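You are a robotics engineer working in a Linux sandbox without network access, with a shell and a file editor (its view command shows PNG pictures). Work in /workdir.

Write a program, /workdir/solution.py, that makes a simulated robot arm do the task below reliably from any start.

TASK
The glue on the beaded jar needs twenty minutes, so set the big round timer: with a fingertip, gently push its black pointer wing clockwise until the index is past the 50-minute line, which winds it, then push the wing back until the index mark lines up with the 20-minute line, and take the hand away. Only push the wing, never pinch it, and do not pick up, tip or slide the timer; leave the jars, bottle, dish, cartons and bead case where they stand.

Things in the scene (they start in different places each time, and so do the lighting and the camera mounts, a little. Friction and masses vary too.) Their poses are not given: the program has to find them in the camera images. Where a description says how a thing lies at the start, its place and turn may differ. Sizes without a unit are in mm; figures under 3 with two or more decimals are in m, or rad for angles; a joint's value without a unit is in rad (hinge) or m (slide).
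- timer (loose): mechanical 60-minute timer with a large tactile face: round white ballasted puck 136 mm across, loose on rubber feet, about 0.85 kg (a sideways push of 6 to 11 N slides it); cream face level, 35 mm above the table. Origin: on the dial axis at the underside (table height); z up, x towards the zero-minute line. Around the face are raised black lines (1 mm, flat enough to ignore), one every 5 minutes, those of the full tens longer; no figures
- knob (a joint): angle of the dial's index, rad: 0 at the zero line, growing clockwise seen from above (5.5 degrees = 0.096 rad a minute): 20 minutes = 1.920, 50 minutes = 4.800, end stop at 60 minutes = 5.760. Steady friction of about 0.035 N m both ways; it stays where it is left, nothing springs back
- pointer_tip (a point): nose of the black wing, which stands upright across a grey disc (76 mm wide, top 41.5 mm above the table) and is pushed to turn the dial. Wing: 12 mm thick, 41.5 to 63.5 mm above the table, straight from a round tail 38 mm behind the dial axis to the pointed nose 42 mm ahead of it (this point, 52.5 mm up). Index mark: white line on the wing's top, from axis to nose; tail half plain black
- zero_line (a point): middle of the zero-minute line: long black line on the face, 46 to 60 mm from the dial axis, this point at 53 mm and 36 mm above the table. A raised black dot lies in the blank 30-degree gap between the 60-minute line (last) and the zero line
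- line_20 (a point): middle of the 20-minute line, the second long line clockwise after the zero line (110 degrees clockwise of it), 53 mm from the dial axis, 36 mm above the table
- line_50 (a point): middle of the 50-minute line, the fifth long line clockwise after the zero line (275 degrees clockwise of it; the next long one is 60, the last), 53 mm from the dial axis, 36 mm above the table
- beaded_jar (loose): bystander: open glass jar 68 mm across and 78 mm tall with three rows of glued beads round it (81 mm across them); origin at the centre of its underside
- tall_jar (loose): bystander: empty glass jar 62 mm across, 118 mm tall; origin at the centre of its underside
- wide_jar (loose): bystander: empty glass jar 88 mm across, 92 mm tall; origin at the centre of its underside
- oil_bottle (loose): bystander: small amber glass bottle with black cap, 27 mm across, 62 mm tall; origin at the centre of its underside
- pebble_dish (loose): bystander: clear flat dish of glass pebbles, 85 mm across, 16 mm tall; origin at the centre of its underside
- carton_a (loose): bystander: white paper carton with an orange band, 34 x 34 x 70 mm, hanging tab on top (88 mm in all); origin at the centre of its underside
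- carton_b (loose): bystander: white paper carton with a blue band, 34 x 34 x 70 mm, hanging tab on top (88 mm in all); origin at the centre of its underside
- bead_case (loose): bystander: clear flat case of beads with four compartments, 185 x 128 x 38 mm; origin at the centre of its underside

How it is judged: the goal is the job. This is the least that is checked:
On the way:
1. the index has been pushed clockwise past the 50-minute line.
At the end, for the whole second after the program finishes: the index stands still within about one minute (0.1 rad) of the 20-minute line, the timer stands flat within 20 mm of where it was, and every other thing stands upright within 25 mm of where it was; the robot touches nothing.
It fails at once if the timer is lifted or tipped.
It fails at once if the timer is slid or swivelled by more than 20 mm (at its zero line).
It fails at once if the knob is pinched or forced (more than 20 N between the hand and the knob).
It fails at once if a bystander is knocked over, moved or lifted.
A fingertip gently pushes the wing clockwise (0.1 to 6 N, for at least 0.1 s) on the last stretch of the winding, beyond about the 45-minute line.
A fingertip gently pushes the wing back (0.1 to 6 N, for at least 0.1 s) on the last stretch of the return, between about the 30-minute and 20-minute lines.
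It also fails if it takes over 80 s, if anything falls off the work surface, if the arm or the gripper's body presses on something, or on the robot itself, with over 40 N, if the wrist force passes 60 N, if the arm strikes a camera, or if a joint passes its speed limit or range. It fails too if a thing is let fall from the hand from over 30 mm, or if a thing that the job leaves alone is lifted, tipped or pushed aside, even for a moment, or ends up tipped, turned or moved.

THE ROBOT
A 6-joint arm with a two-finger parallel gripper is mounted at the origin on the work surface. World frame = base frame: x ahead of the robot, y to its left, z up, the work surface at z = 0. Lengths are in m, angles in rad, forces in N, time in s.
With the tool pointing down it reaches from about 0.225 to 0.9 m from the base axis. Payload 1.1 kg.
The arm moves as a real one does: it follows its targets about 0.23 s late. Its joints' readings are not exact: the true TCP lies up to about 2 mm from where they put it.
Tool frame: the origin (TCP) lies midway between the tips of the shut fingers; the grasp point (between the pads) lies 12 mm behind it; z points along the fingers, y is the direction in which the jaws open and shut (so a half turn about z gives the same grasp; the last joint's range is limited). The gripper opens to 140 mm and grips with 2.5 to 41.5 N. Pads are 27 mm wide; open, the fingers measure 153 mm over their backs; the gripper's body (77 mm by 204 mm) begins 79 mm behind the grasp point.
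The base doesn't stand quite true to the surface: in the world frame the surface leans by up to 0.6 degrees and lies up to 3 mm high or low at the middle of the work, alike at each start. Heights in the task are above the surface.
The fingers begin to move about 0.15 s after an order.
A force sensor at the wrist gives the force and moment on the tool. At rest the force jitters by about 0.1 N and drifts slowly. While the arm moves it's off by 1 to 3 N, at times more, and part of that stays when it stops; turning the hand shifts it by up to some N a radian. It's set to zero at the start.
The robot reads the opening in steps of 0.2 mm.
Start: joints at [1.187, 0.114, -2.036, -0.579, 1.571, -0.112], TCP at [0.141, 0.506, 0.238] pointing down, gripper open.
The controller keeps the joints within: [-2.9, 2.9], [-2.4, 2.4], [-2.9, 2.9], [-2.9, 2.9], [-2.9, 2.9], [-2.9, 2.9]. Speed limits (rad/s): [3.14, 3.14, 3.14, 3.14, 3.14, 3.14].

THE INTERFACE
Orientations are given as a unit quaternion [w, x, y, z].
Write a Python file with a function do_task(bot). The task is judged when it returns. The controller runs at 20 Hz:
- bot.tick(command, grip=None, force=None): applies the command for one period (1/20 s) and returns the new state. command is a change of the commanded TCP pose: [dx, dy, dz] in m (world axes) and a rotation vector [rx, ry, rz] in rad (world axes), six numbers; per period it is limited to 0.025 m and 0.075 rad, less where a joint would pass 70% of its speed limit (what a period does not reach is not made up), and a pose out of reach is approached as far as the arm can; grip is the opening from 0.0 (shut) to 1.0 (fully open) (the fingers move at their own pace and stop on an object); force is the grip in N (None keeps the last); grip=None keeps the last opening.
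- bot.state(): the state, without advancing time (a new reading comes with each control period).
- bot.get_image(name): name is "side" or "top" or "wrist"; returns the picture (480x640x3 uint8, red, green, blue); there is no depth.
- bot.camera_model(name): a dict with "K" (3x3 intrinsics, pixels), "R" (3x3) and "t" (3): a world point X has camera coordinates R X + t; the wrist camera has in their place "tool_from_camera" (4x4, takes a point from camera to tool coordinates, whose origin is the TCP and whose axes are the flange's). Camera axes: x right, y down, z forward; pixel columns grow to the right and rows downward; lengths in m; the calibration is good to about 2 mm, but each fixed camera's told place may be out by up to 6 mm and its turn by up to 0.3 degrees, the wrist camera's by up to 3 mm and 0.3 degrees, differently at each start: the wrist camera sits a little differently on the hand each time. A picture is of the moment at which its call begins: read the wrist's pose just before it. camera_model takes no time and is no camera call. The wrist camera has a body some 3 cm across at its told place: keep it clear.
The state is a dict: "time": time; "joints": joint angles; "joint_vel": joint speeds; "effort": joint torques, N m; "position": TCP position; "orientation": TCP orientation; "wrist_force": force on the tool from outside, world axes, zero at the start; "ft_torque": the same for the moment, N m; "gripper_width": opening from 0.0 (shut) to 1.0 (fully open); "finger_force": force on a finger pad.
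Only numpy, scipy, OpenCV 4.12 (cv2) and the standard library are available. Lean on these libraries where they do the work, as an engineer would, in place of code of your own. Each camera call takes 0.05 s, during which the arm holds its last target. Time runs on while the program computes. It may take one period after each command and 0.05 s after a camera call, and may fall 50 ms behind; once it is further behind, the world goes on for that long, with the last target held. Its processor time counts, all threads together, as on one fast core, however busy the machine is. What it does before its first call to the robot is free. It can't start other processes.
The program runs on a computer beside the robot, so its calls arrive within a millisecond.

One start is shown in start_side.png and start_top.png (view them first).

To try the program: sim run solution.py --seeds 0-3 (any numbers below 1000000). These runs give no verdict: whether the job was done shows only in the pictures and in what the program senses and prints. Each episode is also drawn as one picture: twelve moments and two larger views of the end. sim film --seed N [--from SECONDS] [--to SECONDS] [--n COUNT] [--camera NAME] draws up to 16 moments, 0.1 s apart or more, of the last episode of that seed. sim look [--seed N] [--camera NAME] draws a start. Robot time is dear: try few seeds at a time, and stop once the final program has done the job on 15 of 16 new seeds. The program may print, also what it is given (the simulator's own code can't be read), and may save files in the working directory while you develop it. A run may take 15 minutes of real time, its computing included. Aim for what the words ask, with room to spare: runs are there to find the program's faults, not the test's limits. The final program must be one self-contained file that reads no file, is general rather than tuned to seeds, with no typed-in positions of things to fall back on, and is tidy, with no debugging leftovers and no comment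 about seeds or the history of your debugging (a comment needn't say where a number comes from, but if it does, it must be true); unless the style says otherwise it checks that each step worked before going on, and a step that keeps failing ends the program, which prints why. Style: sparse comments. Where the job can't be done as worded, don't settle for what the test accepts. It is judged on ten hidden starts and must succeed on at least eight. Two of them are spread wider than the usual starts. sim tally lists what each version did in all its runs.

View /workdir/start_side.png

View /workdir/start_top.png

```bash
cd /workdir; ls -la; sim --help; nproc
```

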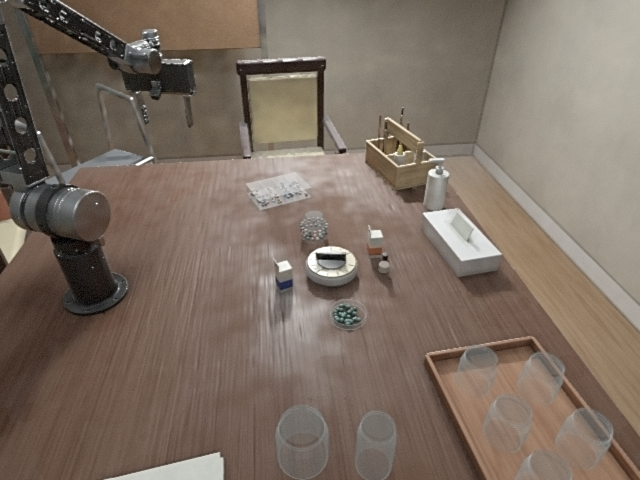

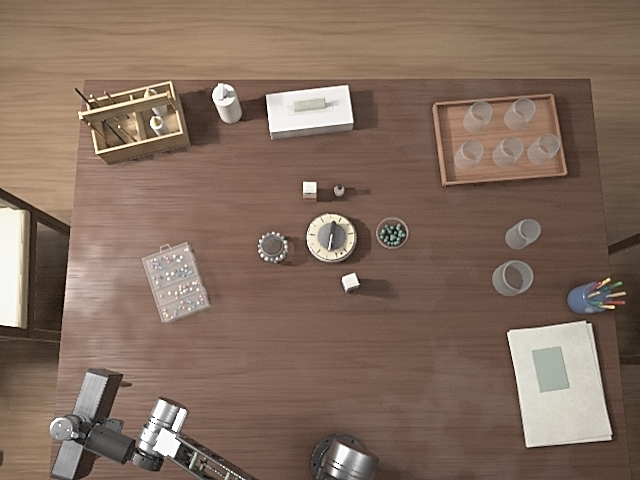

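```text
total 852
drwxr-xr-x  3 agent agent   4096 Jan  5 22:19 .
drwxr-xr-x 23 root  root    4096 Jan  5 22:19 ..
drwxr-xr-x  2 agent agent   4096 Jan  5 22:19 pics
-rw-r--r--  1 agent agent 423715 Jan  1  1970 start_side.png
-rw-r--r--  1 agent agent 433502 Jan  1  1970 start_top.png
usage: sim [-h] {run,look,film,tally} ...

positional arguments:
  {run,look,film,tally}

options:
  -h, --help            show this help message and exit
4
```

```bash
cd /workdir; sim run -h; sim look -h; sim film -h; mkdir -p dev; cat > probe.py <<'E'
import numpy as np, cv2
np.set_printoptions(precision=4,suppress=True)
def do_task(bot):
    print(bot.state())
    for n in ("side","top","wrist"):
        print(n,bot.camera_model(n))
        cv2.imwrite(f"dev/p_{n}.png",bot.get_image(n)[...,::-1])
E
sim run probe.py --seeds 0; for s in 1 2 3 4 5 6; do sim look --seed $s --camera top; done; ls pics dev
```

```text
usage: sim run [-h] [--seeds SEEDS] [--film] program

positional arguments:
  program

options:
  -h, --help     show this help message and exit
  --seeds SEEDS
  --film
usage: sim look [-h] [--seed SEED] [--camera CAMERA]

options:
  -h, --help       show this help message and exit
  --seed SEED
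  --camera CAMERA
usage: sim film [-h] [--seed SEED] [--from START] [--to STOP] [--n N]
                [--camera CAMERA]

options:
  -h, --help       show this help message and exit
  --seed SEED
  --from START
  --to STOP
  --n N
  --camera CAMERA
seed 0: ran (1.45 s)
  peaks (forces smoothed over 0.04 s; joint_speed as a share of its limit): {'wrist_N': 0.02, 'joint_speed': 0.0}
  printed:
    {'time': 0.0, 'joints': array([ 1.187 ,  0.1138, -2.037 , -0.5778,  1.5708, -0.112 ]), 'joint_vel': array([ 0.0006, -0.0006, -0.0014, -0.0013, -0.0015, -0.0002]), 'effort': array([ -0.0812, -14.6119,  10.239 ,  -2.1536,  -0.0111,   0.0032]), 'position': array([0.1406, 0.505 , 0.2377]), 'orientation': array([ 0.0006,  0.7964,  0.6048, -0.001 ]), 'wrist_force': array([0., 0., 0.]), 'ft_torque': array([-0.0001, -0.0013,  0.0008]), 'finger_force': 0.0, 'gripper_width': 1.0003938699513035}
    side {'K': array([[436.2968,   0.    , 317.7255],
           [  0.    , 436.2968, 236.5572],
           [  0.    ,   0.    ,   1.    ]]), 'R': array([[ 0.991 , -0.1341,  0.0006],
           [-0.0781, -0.5812, -0.81  ],
           [ 0.109 ,  0.8027, -0.5864]]), 't': array([-0.5648,  0.1148,  1.0802])}
    top {'K': array([[576.0542,   0.    , 325.8063],
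           [  0.    , 576.0542, 246.1071],
           [  0.    ,   0.    ,   1.    ]]), 'R': array([[-0.021 , -0.9998, -0.0048],
           [-0.9791,  0.0215, -0.2021],
           [ 0.2022,  0.0004, -0.9793]]), 't': array([0.0485, 0.5724, 1.4675])}
    wrist {'K': array([[519.6605,   0.    , 329.1095],
           [  0.    , 519.6605, 228.3866],
           [  0.    ,   0.    ,   1.    ]]), 'tool_from_camera': array([[-0.0007, -0.9584, -0.2856,  0.0836],
           [ 1.    , -0.0005, -0.0006,  0.0211],
           [ 0.0004, -0.2856,  0.9584, -0.1716],
           [ 0.    ,  0.    ,  0.    ,  1.    ]])}
1 run
picture: /workdir/pics/look_1.png
picture: /workdir/pics/look_2.png
picture: /workdir/pics/look_3.png
picture: /workdir/pics/look_4.png
picture: /workdir/pics/look_5.png
picture: /workdir/pics/look_6.png
dev:
p_side.png
p_top.png
p_wrist.png

pics:
look_1.png
look_2.png
look_3.png
look_4.png
look_5.png
look_6.png
```

```bash
cd /workdir; python3 -c "
import cv2,numpy as np
I=[cv2.imread(f'pics/look_{i}.png') for i in range(1,7)]
print(I[0].shape)
cv2.imwrite('dev/m.png',np.vstack([np.hstack(I[:3]),np.hstack(I[3:])]))"
```

View /workdir/dev/m.png

View /workdir/dev/p_wrist.png

```text
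(480, 640, 3)
```

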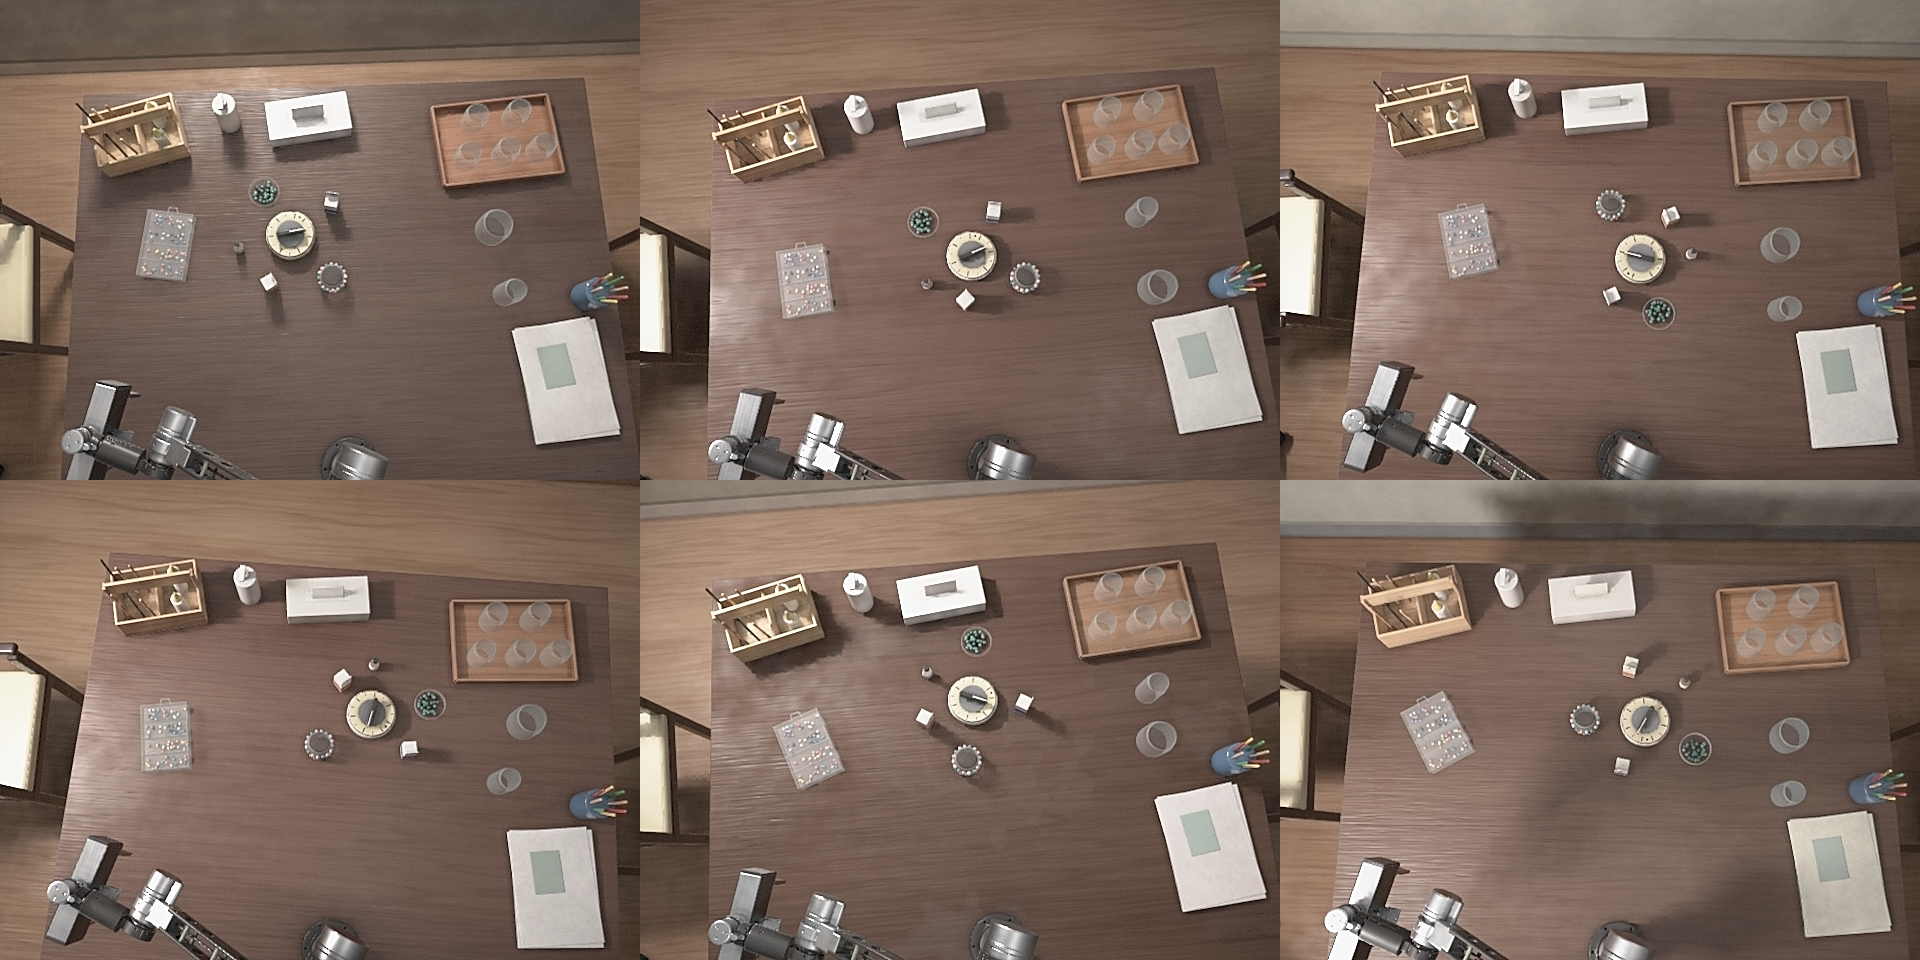

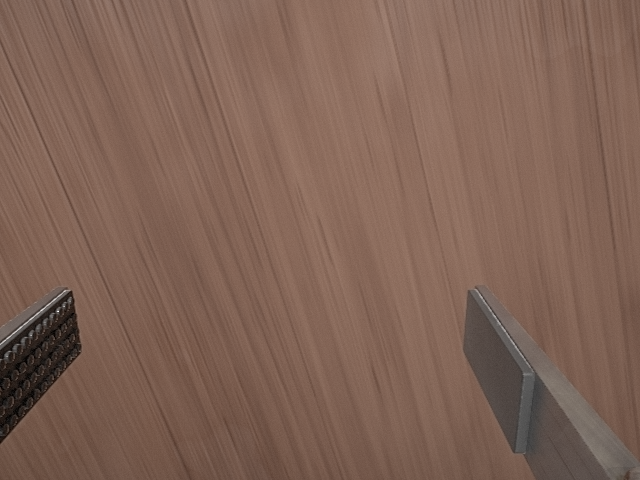

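```bash
cd /workdir; cat > probe.py <<'E'
import numpy as np, cv2, pickle
from scipy.spatial.transform import Rotation as Rot
np.set_printoptions(precision=4,suppress=True)
def rect(img,K,R,t,c,z,half,res):
    n=int(round(2*half/res))+1
    A=np.array([[res,0,c[0]-half],[0,res,c[1]-half],[0,0,z]])
    H=R@A; H[:,2]+=t
    return cv2.warpPerspective(img,K@H,(n,n),flags=cv2.INTER_LINEAR|cv2.WARP_INVERSE_MAP)
def rot(s): return Rot.from_quat(np.roll(s['orientation'],-1))
def down(y): return Rot.from_euler('z',y)*Rot.from_euler('x',np.pi)
def do_task(bot):
    m=bot.camera_model('top'); im=bot.get_image('top')
    g=rect(cv2.cvtColor(im,cv2.COLOR_RGB2GRAY),m['K'],m['R'],m['t'],(.55,0),.035,.45,.002)
    r=np.hypot(*np.mgrid[-40:41,-40:41])*2
    T=((r>39)&(r<67)).astype(np.float32)
    sc=cv2.matchTemplate(g.astype(np.float32),T,cv2.TM_CCOEFF_NORMED)
    _,v,_,l=cv2.minMaxLoc(sc); c=np.array([.1,-.45])+(np.array(l)+40)*.002
    cv2.circle(sc,l,25,0,-1)
    print(v,sc.max(),c)
    s=bot.state(); P=s['position'].copy(); R=rot(s); Y=np.arctan2(*R.as_matrix()[1::-1,0])
    def go(p,y,T):
        nonlocal P,R,Y
        p0,y0=P.copy(),Y; n=int(T*20)
        for i in range(1,n+1):
            u=.5-.5*np.cos(np.pi*i/n); q=p0+(np.array(p)-p0)*u; Y=y0+(y-y0)*u
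            bot.tick(np.r_[q-P,(down(Y)*R.inv()).as_rotvec()],0.,10); P=q;R=down(Y)
        for i in range(20):
            s=bot.tick(np.zeros(6))
            if i in(5,10,19): print(i,(s['position']-P)*1e3,(rot(s)*R.inv()).as_rotvec())
        print(s['joints'],s['wrist_force'],s['gripper_width'],s['finger_force'])
    out=[]
    for k,(y,z,d,T) in enumerate([(0,.16,0,3),(0,.09,.03,1),(1.57,.09,.03,2),(2.6,.09,.03,2),(-1.57,.09,.03,5)]):
        go([c[0]-d*np.cos(y),c[1]-d*np.sin(y),z],y,T)
        s=bot.state(); im=bot.get_image('wrist'); out.append((s,im,bot.camera_model('wrist'),bot.get_image('side')))
    pickle.dump((c,out),open('dev/v.pkl','wb'))
    I=[o[1] for o in out]+[out[2][3]]
    cv2.imwrite('dev/m.png',np.vstack([np.hstack(I[:3]),np.hstack(I[3:])])[...,::-1])
E
sim run probe.py --seeds 1
```

View /workdir/dev/m.png

```text
seed 1: ran (19.9 s, 0.05 s of it while the program computed)
  peaks (forces smoothed over 0.04 s; joint_speed as a share of its limit): {'wrist_N': 0.36, 'joint_speed': 0.43}
  printed:
    0.8104031085968018 0.29144007 [0.612 0.15 ]
    5 [-0.7087  1.5856  1.0046] [-0.0002 -0.0023  0.0028]
    10 [0.0865 0.9755 0.8782] [-0.0002 -0.0023  0.0006]
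    19 [0.2757 0.7257 0.7383] [-0.0002 -0.0021  0.    ]
    [ 0.1484  0.4376 -1.8427 -0.7115  1.5703  0.1483] [-0.5047  0.6973 -0.3696] 0.002878831280435406 0.0
    5 [0.8997 0.705  1.9024] [-0.0002 -0.0024 -0.    ]
    10 [0.5119 0.7151 1.1079] [-0.0002 -0.0026 -0.    ]
    19 [0.3109 0.6872 0.7565] [-0.0003 -0.0022 -0.    ]
    [ 0.1557  0.5127 -1.9789 -0.9229  1.5702  0.1558] [-0.6447  0.162   0.2501] 0.002878831280435406 0.0
    5 [-0.2144  1.3984  0.5049] [ 0.0019 -0.0002 -0.0059]
    10 [0.1999 0.811  0.6933] [ 0.002  -0.0003 -0.0007]
    19 [0.2946 0.6908 0.732 ] [ 0.0021 -0.0003 -0.    ]
    [ 0.0997  0.5472 -1.911  -0.8879  1.5729 -1.4703] [0.1576 0.5351 0.0742] 0.002878831280435406 0.0
    5 [0.2387 0.335  0.7209] [ 0.0016  0.0017 -0.005 ]
    10 [0.2749 0.6835 0.7487] [ 0.0014  0.0017 -0.0006]
    19 [0.2879 0.7134 0.7322] [0.0013 0.0017 0.    ]
    [ 0.1183  0.5912 -1.8237 -0.8426  1.5723 -2.4818] [ 0.3028  0.0487 -0.1159] 0.002878831280435406 0.0
    5 [0.3414 0.658  0.6612] [-0.0022  0.0005  0.0029]
    10 [0.3057 0.6699 0.7221] [-0.0022  0.0003  0.0003]
    19 [0.2946 0.6801 0.7295] [-0.0022  0.0003 -0.    ]
    [ 0.1957  0.5696 -1.8666 -0.8647  1.5687  1.7657] [-0.6436  1.025   0.1176] 0.002878831280435406 0.0
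seed 1 drawn, picture: /workdir/pics/film_2_1.png
1 run
```

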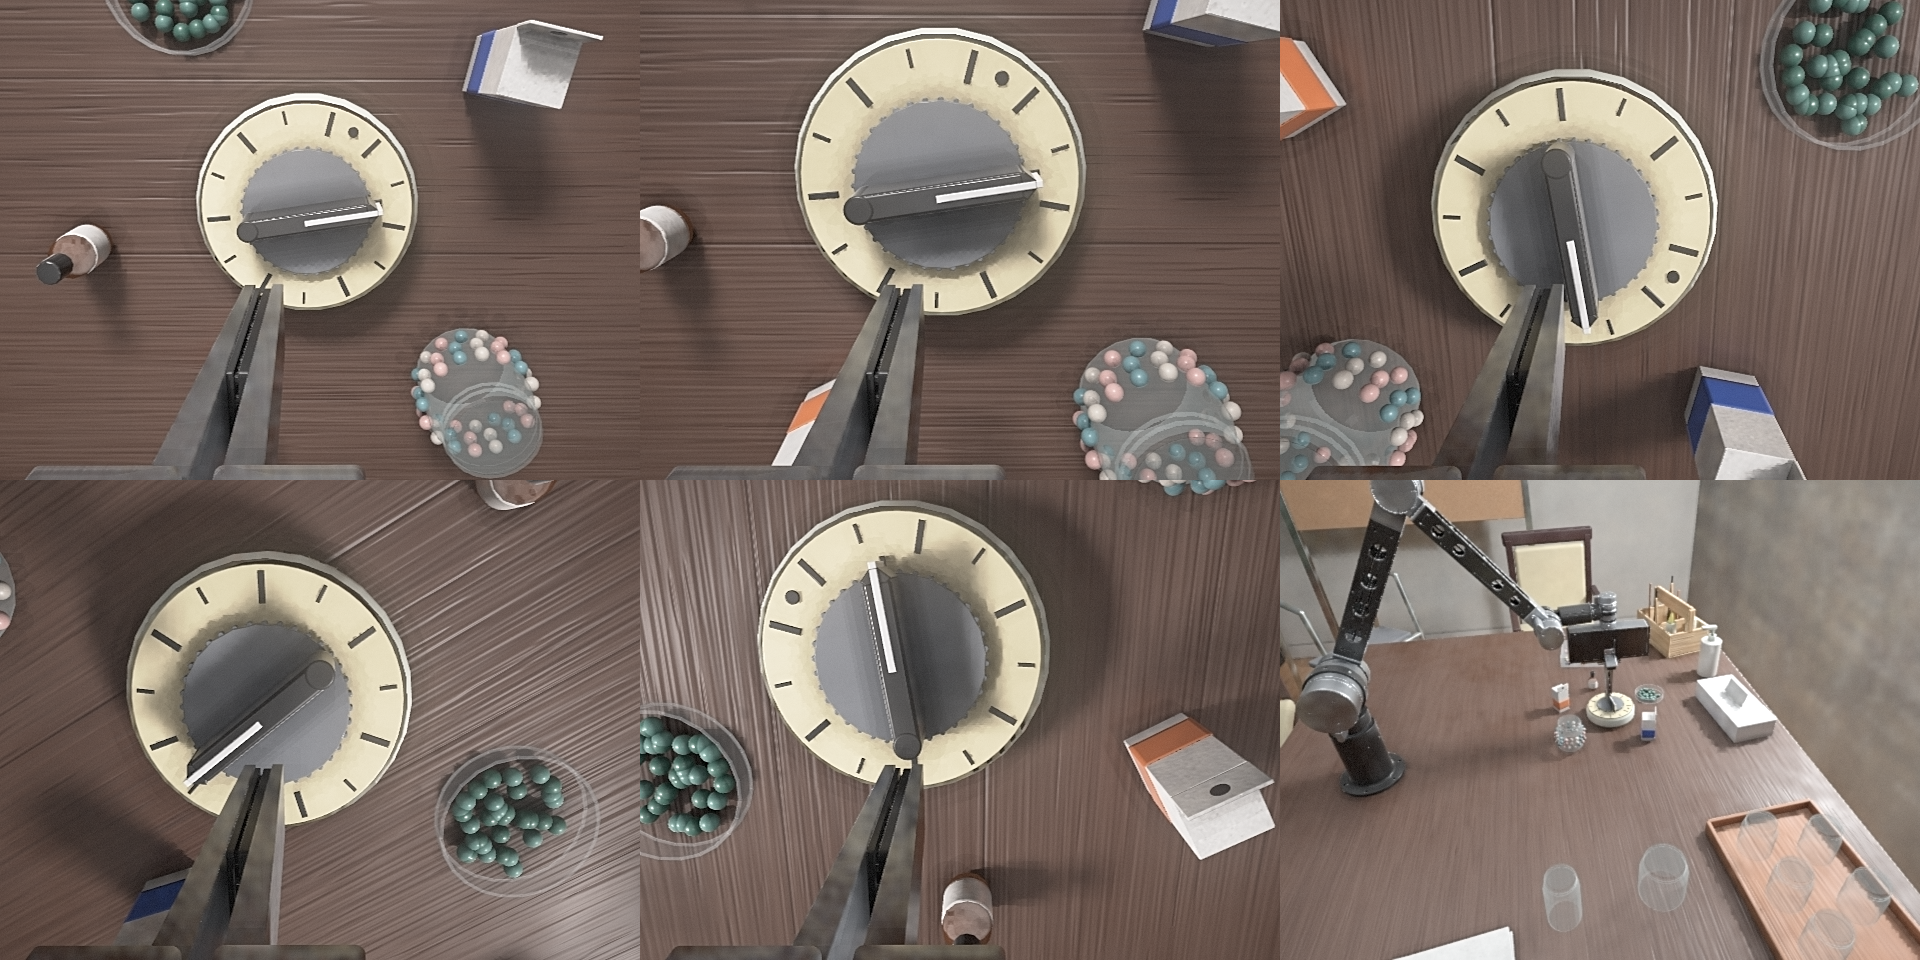

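```bash
cd /workdir; cat > solution.py <<'E'
"""Wind the timer past 50 minutes with a fingertip, then push it back to 20."""
from collections import namedtuple

import cv2
import numpy as np
from scipy.ndimage import map_coordinates
from scipy.spatial.distance import cdist
from scipy.spatial.transform import Rotation

DT = 0.05
MINUTE = np.radians(5.5)
WIND_GOAL, WIND_ENOUGH = 53.5 * MINUTE, 52 * MINUTE
SET_GOAL, SET_TOLERANCE = 20 * MINUTE, 0.35 * MINUTE
STOP_SHORT = 2.5 * MINUTE

MARKS_Z = 0.036
# Heights above the dial's marks.
WING_TOP, PUSH_HEIGHT, LOOK_HEIGHT, TRAVEL_HEIGHT = 0.028, 0.016, 0.064, 0.17
LOOK_SETBACK = 0.03

# Thirteen lines and the dot: clockwise angle, radius of the middle, length.
MARKS = np.array([(5 * i * MINUTE, *((0.056, 0.008) if i % 2 else (0.053, 0.014)))
                  for i in range(13)] + [(np.radians(345), 0.053, 0.007)])

WING_HALF_THICKNESS = 0.006
TIP_HALF_WIDTH, TIP_HALF_THICKNESS = 0.0135, 0.007
CONTACT_RADIUS = 0.027
TIP_SKEW = 0.35  # so that only the outer edge of one finger meets the wing
STANDOFF = 0.007
YAW_RANGE = 2.7
PUSH_RATE = 0.7
FORCE_LIMIT = 4.5

# centre: 3D, at the marks' height; zero: world heading of the zero line; knob: clockwise from it.
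Dial = namedtuple("Dial", "centre zero knob")


class StepFailed(Exception):
    pass


def wrap(angle):
    return (angle + np.pi) % (2 * np.pi) - np.pi


def about_z(angle, vector):
    return Rotation.from_euler("z", angle).apply(vector)


def pointing_down(yaw):
    return Rotation.from_euler("xz", [np.pi, yaw])


def orientation(state):
    return Rotation.from_quat(np.roll(state["orientation"], -1))


class View:
    """A grey picture together with its camera's pose."""

    def __init__(self, image, K, R, t):
        self.grey = cv2.cvtColor(image, cv2.COLOR_RGB2GRAY)
        self.K, self.R, self.t = K, R, t
        self.eye = -R.T @ t

    def plan(self, centre, half, pitch):
        """The level plane through centre; columns along x, rows along y, centre at pixel half."""
        corner = centre - pitch * np.array([half, half, 0])
        H = self.K @ np.column_stack([pitch * self.R[:, :2], self.R @ corner + self.t])
        return cv2.warpPerspective(self.grey, H, (2 * half + 1,) * 2,
                                   flags=cv2.INTER_LINEAR | cv2.WARP_INVERSE_MAP,
                                   borderMode=cv2.BORDER_REPLICATE)


def find_face(view, around, reach):
    """Rough centre of the bright ring round the grey disc, or None."""
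    pitch, size = 0.0015, 53
    half = int(reach / pitch) + size
    radius = pitch * np.hypot(*np.mgrid[-size:size + 1, -size:size + 1])
    ring = np.uint8(255 * ((radius > 0.039) & (radius < 0.067)))
    scores = cv2.matchTemplate(view.plan(around, half, pitch), ring, cv2.TM_CCOEFF_NORMED)
    _, score, _, at = cv2.minMaxLoc(scores)
    if score < 0.4:
        return None
    return around + pitch * np.append(np.add(at, size - half), 0)


def fit_marks(view, rough):
    """Centre and zero heading from the black marks, or None."""
    pitch, half = 0.0004, 190
    plan = cv2.GaussianBlur(view.plan(rough, half, pitch), (0, 0), 0.8).astype(np.float32)
    kernel = cv2.getStructuringElement(cv2.MORPH_ELLIPSE, (25, 25))
    dark = plan < 0.68 * cv2.morphologyEx(plan, cv2.MORPH_CLOSE, kernel)
    blobs = []
    for outline in cv2.findContours(np.uint8(dark), cv2.RETR_LIST, cv2.CHAIN_APPROX_NONE)[0]:
        m = cv2.moments(outline)
        radii = pitch * np.linalg.norm(outline[:, 0] - half, axis=1)
        if 25 < m["m00"] < 500 and radii.min() > 0.038 and radii.max() < 0.068:
            blobs.append((pitch * (m["m10"] / m["m00"] - half),
                          pitch * (m["m01"] / m["m00"] - half), np.ptp(radii)))
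    if len(blobs) < 9:
        return None
    blobs = np.array(blobs)

    # The lines are almost evenly spaced: only their lengths and the dot tell the headings apart.
    angle, radius, length = MARKS.T
    model = radius[:, None] * np.column_stack([np.cos(angle), -np.sin(angle)])
    unlike = np.abs(length[:, None] - blobs[:, 2]) > 0.003
    best_score, best = 7.5, None
    for heading in np.radians(np.arange(0, 360, 3)):
        turned = about_z(heading, np.pad(model, ((0, 0), (0, 1))))[:, :2]
        gaps = cdist(turned, blobs[:, :2]) + unlike
        near = gaps.min(axis=1) < 0.006
        if near.sum() < 8:
            continue
        fit, _ = cv2.estimateAffinePartial2D(model[near], blobs[gaps.argmin(axis=1)[near], :2],
                                             ransacReprojThreshold=0.001)
        if fit is None:
            continue
        gaps = cdist(model @ fit[:, :2].T + fit[:, 2], blobs[:, :2]) + unlike
        score = np.exp(-(gaps.min(axis=1) / 0.001) ** 2).sum()
        if score > best_score:
            best_score, best = score, fit
    if best is None:
        return None
    scale = np.hypot(*best[:, 0])
    if abs(scale - 1) > 0.06:
        return None
    centre = view.eye + (rough + np.append(best[:, 2], 0) - view.eye) / scale
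    return centre, np.arctan2(best[1, 0], best[0, 0])


def find_index(view, centre):
    """World heading of the white line on the wing, or None."""
    pitch, half = 0.0004, 110
    plan = view.plan(centre + [0, 0, WING_TOP], half, pitch).astype(np.float32)
    plan = cv2.GaussianBlur(plan, (0, 0), 2)
    headings = np.radians(np.arange(0, 360, 0.25))
    along = np.arange(0.006, 0.036, 0.001)

    def rays(aside):
        at = np.exp(1j * headings)[:, None] * (along + 1j * aside) / pitch
        return map_coordinates(plan, [at.imag + half, at.real + half], order=1)

    ridge = np.clip(rays(0) - np.maximum(rays(0.004), rays(-0.004)), 0, None).mean(axis=1)
    return headings[ridge.argmax()] if ridge.max() > 20 else None


def read_dial(view, around):
    rough = find_face(view, around, 0.03)
    marks = None if rough is None else fit_marks(view, rough)
    if marks is None:
        return None
    centre, zero = marks
    index = find_index(view, centre)
    if index is None:
        return None
    return Dial(centre, zero, wrap(zero - index - 30 * MINUTE) + 30 * MINUTE)


class Arm:
    """Moves the shut hand, pointing down; yaw is continuous, not wrapped."""

    def __init__(self, bot):
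        self.bot = bot
        self.sync()

    def sync(self):
        state = self.bot.state()
        self.position, self.rotation = np.array(state["position"]), orientation(state)
        x, y, _ = self.rotation.apply([1, 0, 0])
        by_joints = state["joints"][0] - state["joints"][5]
        self.yaw = by_joints + wrap(np.arctan2(y, x) - by_joints)

    def command(self, position, yaw):
        rotation = pointing_down(yaw)
        step = np.r_[position - self.position, (rotation * self.rotation.inv()).as_rotvec()]
        self.position, self.rotation, self.yaw = position, rotation, yaw
        return self.bot.tick(step, grip=0.0, force=10)

    def wait(self, seconds):
        """Hold still; returns the wrist force at the end."""
        forces = [self.command(self.position, self.yaw)["wrist_force"]
                  for _ in range(round(seconds / DT))]
        return np.mean(forces[-3:], axis=0)

    def follow(self, path, cruise, rest_force=None):
        """Run path(0..1) with soft ends; False if the force strays too far from rest_force."""
        speeds = np.convolve(np.ones(int(cruise / DT) + 1), np.hanning(11)[1:-1])
        forces = []
        for share in np.cumsum(speeds) / speeds.sum():
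            forces.append(self.command(*path(share))["wrist_force"])
            if rest_force is not None:
                if np.linalg.norm(np.mean(forces[-2:], axis=0) - rest_force) > FORCE_LIMIT:
                    return False
        return True

    def move(self, position, yaw, speed=0.12, rest_force=None):
        start, shift = self.position, position - self.position
        start_yaw, turn = self.yaw, yaw - self.yaw
        cruise = max(np.linalg.norm(shift) / speed, abs(turn) / 1.35)
        return self.follow(lambda s: (start + s * shift, start_yaw + s * turn), cruise, rest_force)

    def rise_to(self, z):
        self.move(np.append(self.position[:2], z), self.yaw)


class TimerJob:
    def __init__(self, bot):
        self.bot = bot
        self.arm = Arm(bot)
        self.mount_error = np.zeros(3)
        self.centre = self.zero = self.knob = self.mid_yaw = None
        # How far the wing runs ahead of the fingertip model, by direction (+1 is clockwise).
        self.lead = {1: 0.0, -1: 0.0}

    def wrist_view(self):
        state, model = self.bot.state(), self.bot.camera_model("wrist")
        image = self.bot.get_image("wrist")
        tool, mount = orientation(state).as_matrix(), np.asarray(model["tool_from_camera"])
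        eye = state["position"] + tool @ (mount[:3, 3] - self.mount_error)
        R = (tool @ mount[:3, :3]).T
        return View(image, model["K"], R, -R @ eye)

    def above(self, yaw, height):
        return self.centre + about_z(yaw, [-LOOK_SETBACK, 0, height])

    def look(self, yaw):
        """Read the dial with the wrist camera, from other sides if need be."""
        inward = 1 if yaw < self.mid_yaw else -1
        for turned in yaw + inward * np.array([0, 0.3, 0.6, 1.0]):
            self.arm.move(self.above(turned, LOOK_HEIGHT), turned)
            self.arm.wait(0.6)
            self.arm.sync()
            dial = read_dial(self.wrist_view(), self.centre)
            if dial is not None:
                return dial
        raise StepFailed("the wrist camera cannot read the dial")

    def locate(self):
        for name in ("top", "top", "side"):
            model = self.bot.camera_model(name)
            view = View(self.bot.get_image(name), model["K"], model["R"], model["t"])
            self.centre = find_face(view, np.array([0.45, 0, MARKS_Z]), 0.55)
            if self.centre is not None:
                break
        else:
            raise StepFailed("no timer seen within the arm's reach")
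        self.mid_yaw = np.arctan2(self.centre[1], self.centre[0])
        yaws = self.mid_yaw + np.array([-np.pi / 2, np.pi / 2])
        self.arm.move(self.above(yaws[0], TRAVEL_HEIGHT), yaws[0], speed=0.25)
        self.arm.wait(0.2)
        if self.bot.state()["gripper_width"] > 0.02:
            self.arm.wait(2.0)
        if self.bot.state()["gripper_width"] > 0.02:
            raise StepFailed("the fingers do not shut")

        # The camera's mounting error turns with the hand, so views from two sides separate it out.
        dials, rows, base_angles = [], [], []
        for yaw in yaws:
            dials.append(self.look(yaw))
            self.centre = dials[-1].centre
            rows.append(np.hstack([np.eye(2), self.arm.rotation.as_matrix()[:2, :2]]))
            base_angles.append(self.bot.state()["joints"][0])
        first, second = dials
        solved = np.linalg.solve(np.vstack(rows), np.r_[first.centre[:2], second.centre[:2]])
        if abs(wrap(first.zero - second.zero)) > 0.06 or np.linalg.norm(solved[2:]) > 0.012:
            raise StepFailed("the two views of the dial disagree")
        self.centre = np.append(solved[:2], (first.centre[2] + second.centre[2]) / 2)
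        self.mount_error = np.append(solved[2:], 0)
        self.mid_yaw = np.mean(base_angles)
        self.zero, self.knob = second.zero, second.knob
        print(f"Timer found, showing {self.knob / MINUTE:.1f} min")

    def tip_pose(self, heading, way, gap=0.0, height=PUSH_HEIGHT):
        """Pose with the fingertip gap behind the half of the wing that points along heading."""
        yaw = heading + np.pi - way * TIP_SKEW
        contact = about_z(heading, [CONTACT_RADIUS, way * (WING_HALF_THICKNESS + gap), height])
        edge = about_z(yaw, [-TIP_HALF_WIDTH, way * TIP_HALF_THICKNESS, 0])
        return self.centre + contact - edge, yaw

    def plan_stroke(self, goal, way):
        """Start heading and sweep, on nose or tail, whichever the last joint can follow further."""
        options = []
        for half_turns in range(-4, 5):
            heading = self.zero - self.knob + way * self.lead[way] + half_turns * np.pi
            _, yaw = self.tip_pose(heading, way)
            if abs(yaw - self.mid_yaw) <= YAW_RANGE:
                sweep = min(abs(goal - self.knob), YAW_RANGE + way * (yaw - self.mid_yaw))
                options.append((sweep, -abs(yaw - self.arm.yaw), heading))
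        sweep, _, heading = max(options)
        return heading, sweep

    def stroke(self, goal):
        """Push the wing towards goal, the hand turning with it, then lift off and read the dial."""
        arm = self.arm
        if self.bot.state()["time"] > 68:
            raise StepFailed(f"out of time with the dial at {self.knob / MINUTE:.1f} min")
        way = 1 if goal > self.knob else -1
        start, sweep = self.plan_stroke(goal, way)
        arm.move(*self.tip_pose(start, way, STANDOFF, WING_TOP + 0.018))
        start_yaw, rest = arm.yaw, arm.wait(0.4)
        pushed = (arm.move(*self.tip_pose(start, way, STANDOFF), 0.05, rest)
                  and arm.move(*self.tip_pose(start, way), 0.02, rest)
                  and arm.follow(lambda s: self.tip_pose(start - way * sweep * s, way),
                                 max(sweep / PUSH_RATE, 0.8), rest))
        if pushed:
            arm.wait(0.4)
        else:
            print("Too much resistance, backing off")
        reached, height = start + arm.yaw - start_yaw, arm.position[2] - self.centre[2]
        arm.move(*self.tip_pose(reached, way, STANDOFF, height))
        arm.rise_to(self.centre[2] + LOOK_HEIGHT)

        dial = self.look(arm.yaw)
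        shift = np.linalg.norm((dial.centre - self.centre)[:2])
        if shift > 0.008 or abs(wrap(dial.zero - self.zero)) > 0.12:
            raise StepFailed("the timer's body has moved")
        miss = way * (dial.knob - self.knob) - sweep
        if pushed and abs(miss) < 0.2:
            self.lead[way] += miss
        self.centre = np.append(dial.centre[:2], self.centre[2])
        self.zero, self.knob = dial.zero, dial.knob
        print(f"Pushed to {self.knob / MINUTE:.1f} min")

    def wind(self):
        for _ in range(5):
            self.stroke(WIND_GOAL)
            if self.knob > WIND_ENOUGH:
                return
        raise StepFailed("the wing does not go past the 50-minute line")

    def set_back(self):
        for _ in range(6):
            far = self.knob > SET_GOAL + 2 * STOP_SHORT
            self.stroke(SET_GOAL + STOP_SHORT if far else SET_GOAL)
            if abs(self.knob - SET_GOAL) < SET_TOLERANCE:
                return
        raise StepFailed("the index does not settle on the 20-minute line")

    def withdraw(self):
        self.arm.rise_to(max(self.arm.position[2], MARKS_Z + TRAVEL_HEIGHT))
        self.arm.wait(0.4)


def do_task(bot):
    job = TimerJob(bot)
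    try:
        job.locate()
        job.wind()
        job.set_back()
        print("Timer wound and set")
    except StepFailed as reason:
        print(f"Stopped: {reason}")
    job.withdraw()
E
cat > dev/off.py <<'E'
import sys; sys.path.insert(0,'.')
from solution import *
import pickle,time
c,out=pickle.load(open('dev/v.pkl','rb')); P=[];Q=[]
for s,im,m,_ in out:
    T=orientation(s).as_matrix();M=m['tool_from_camera'];R=(T@M[:3,:3]).T;e=s['position']+T@M[:3,3]
    v=View(im,m['K'],R,-R@e);t=time.time();d=read_dial(v,np.r_[c,.036]);print(d,time.time()-t)
    p=cv2.cvtColor(v.plan(d.centre,300,.00025),8)
    for a,r,l in MARKS:
        for rr in(r-l/2,r+l/2): cv2.circle(p,(round(300+rr*4000*np.cos(d.zero-a)),round(300+rr*4000*np.sin(d.zero-a))),2,(0,0,255),-1)
    q=cv2.cvtColor(v.plan(d.centre+[0,0,WING_TOP],300,.00025),8);a=d.zero-d.knob
    cv2.line(q,(300,300),(round(300+168*np.cos(a)),round(300+168*np.sin(a))),(0,0,255))
    P.append(p);Q.append(q)
cv2.imwrite('dev/m.png',np.vstack([np.hstack(P[1:4]),np.hstack(Q[1:4])]))
E
python3 dev/off.py
```

View /workdir/dev/m.png

```text
Dial(centre=array([0.6176308 , 0.14321881, 0.03282575]), zero=np.float64(-0.7881271369617232), knob=np.float64(0.6299528802836689)) 0.023585796356201172
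Dial(centre=array([0.61765198, 0.14288292, 0.03225486]), zero=np.float64(-0.7880770787803905), knob=np.float64(0.6300029384650023)) 0.01938176155090332
Dial(centre=array([0.61683582, 0.13894441, 0.03247042]), zero=np.float64(-0.786931314467259), knob=np.float64(0.6224220565181624)) 0.01864933967590332
Dial(centre=array([0.6193174 , 0.13755334, 0.03207881]), zero=np.float64(-0.7876325204827873), knob=np.float64(0.6260841736326195)) 0.018352270126342773
Dial(centre=array([0.62146534, 0.14200476, 0.032701  ]), zero=np.float64(-0.7895832305300662), knob=np.float64(0.6241334635853408)) 0.018585920333862305
```

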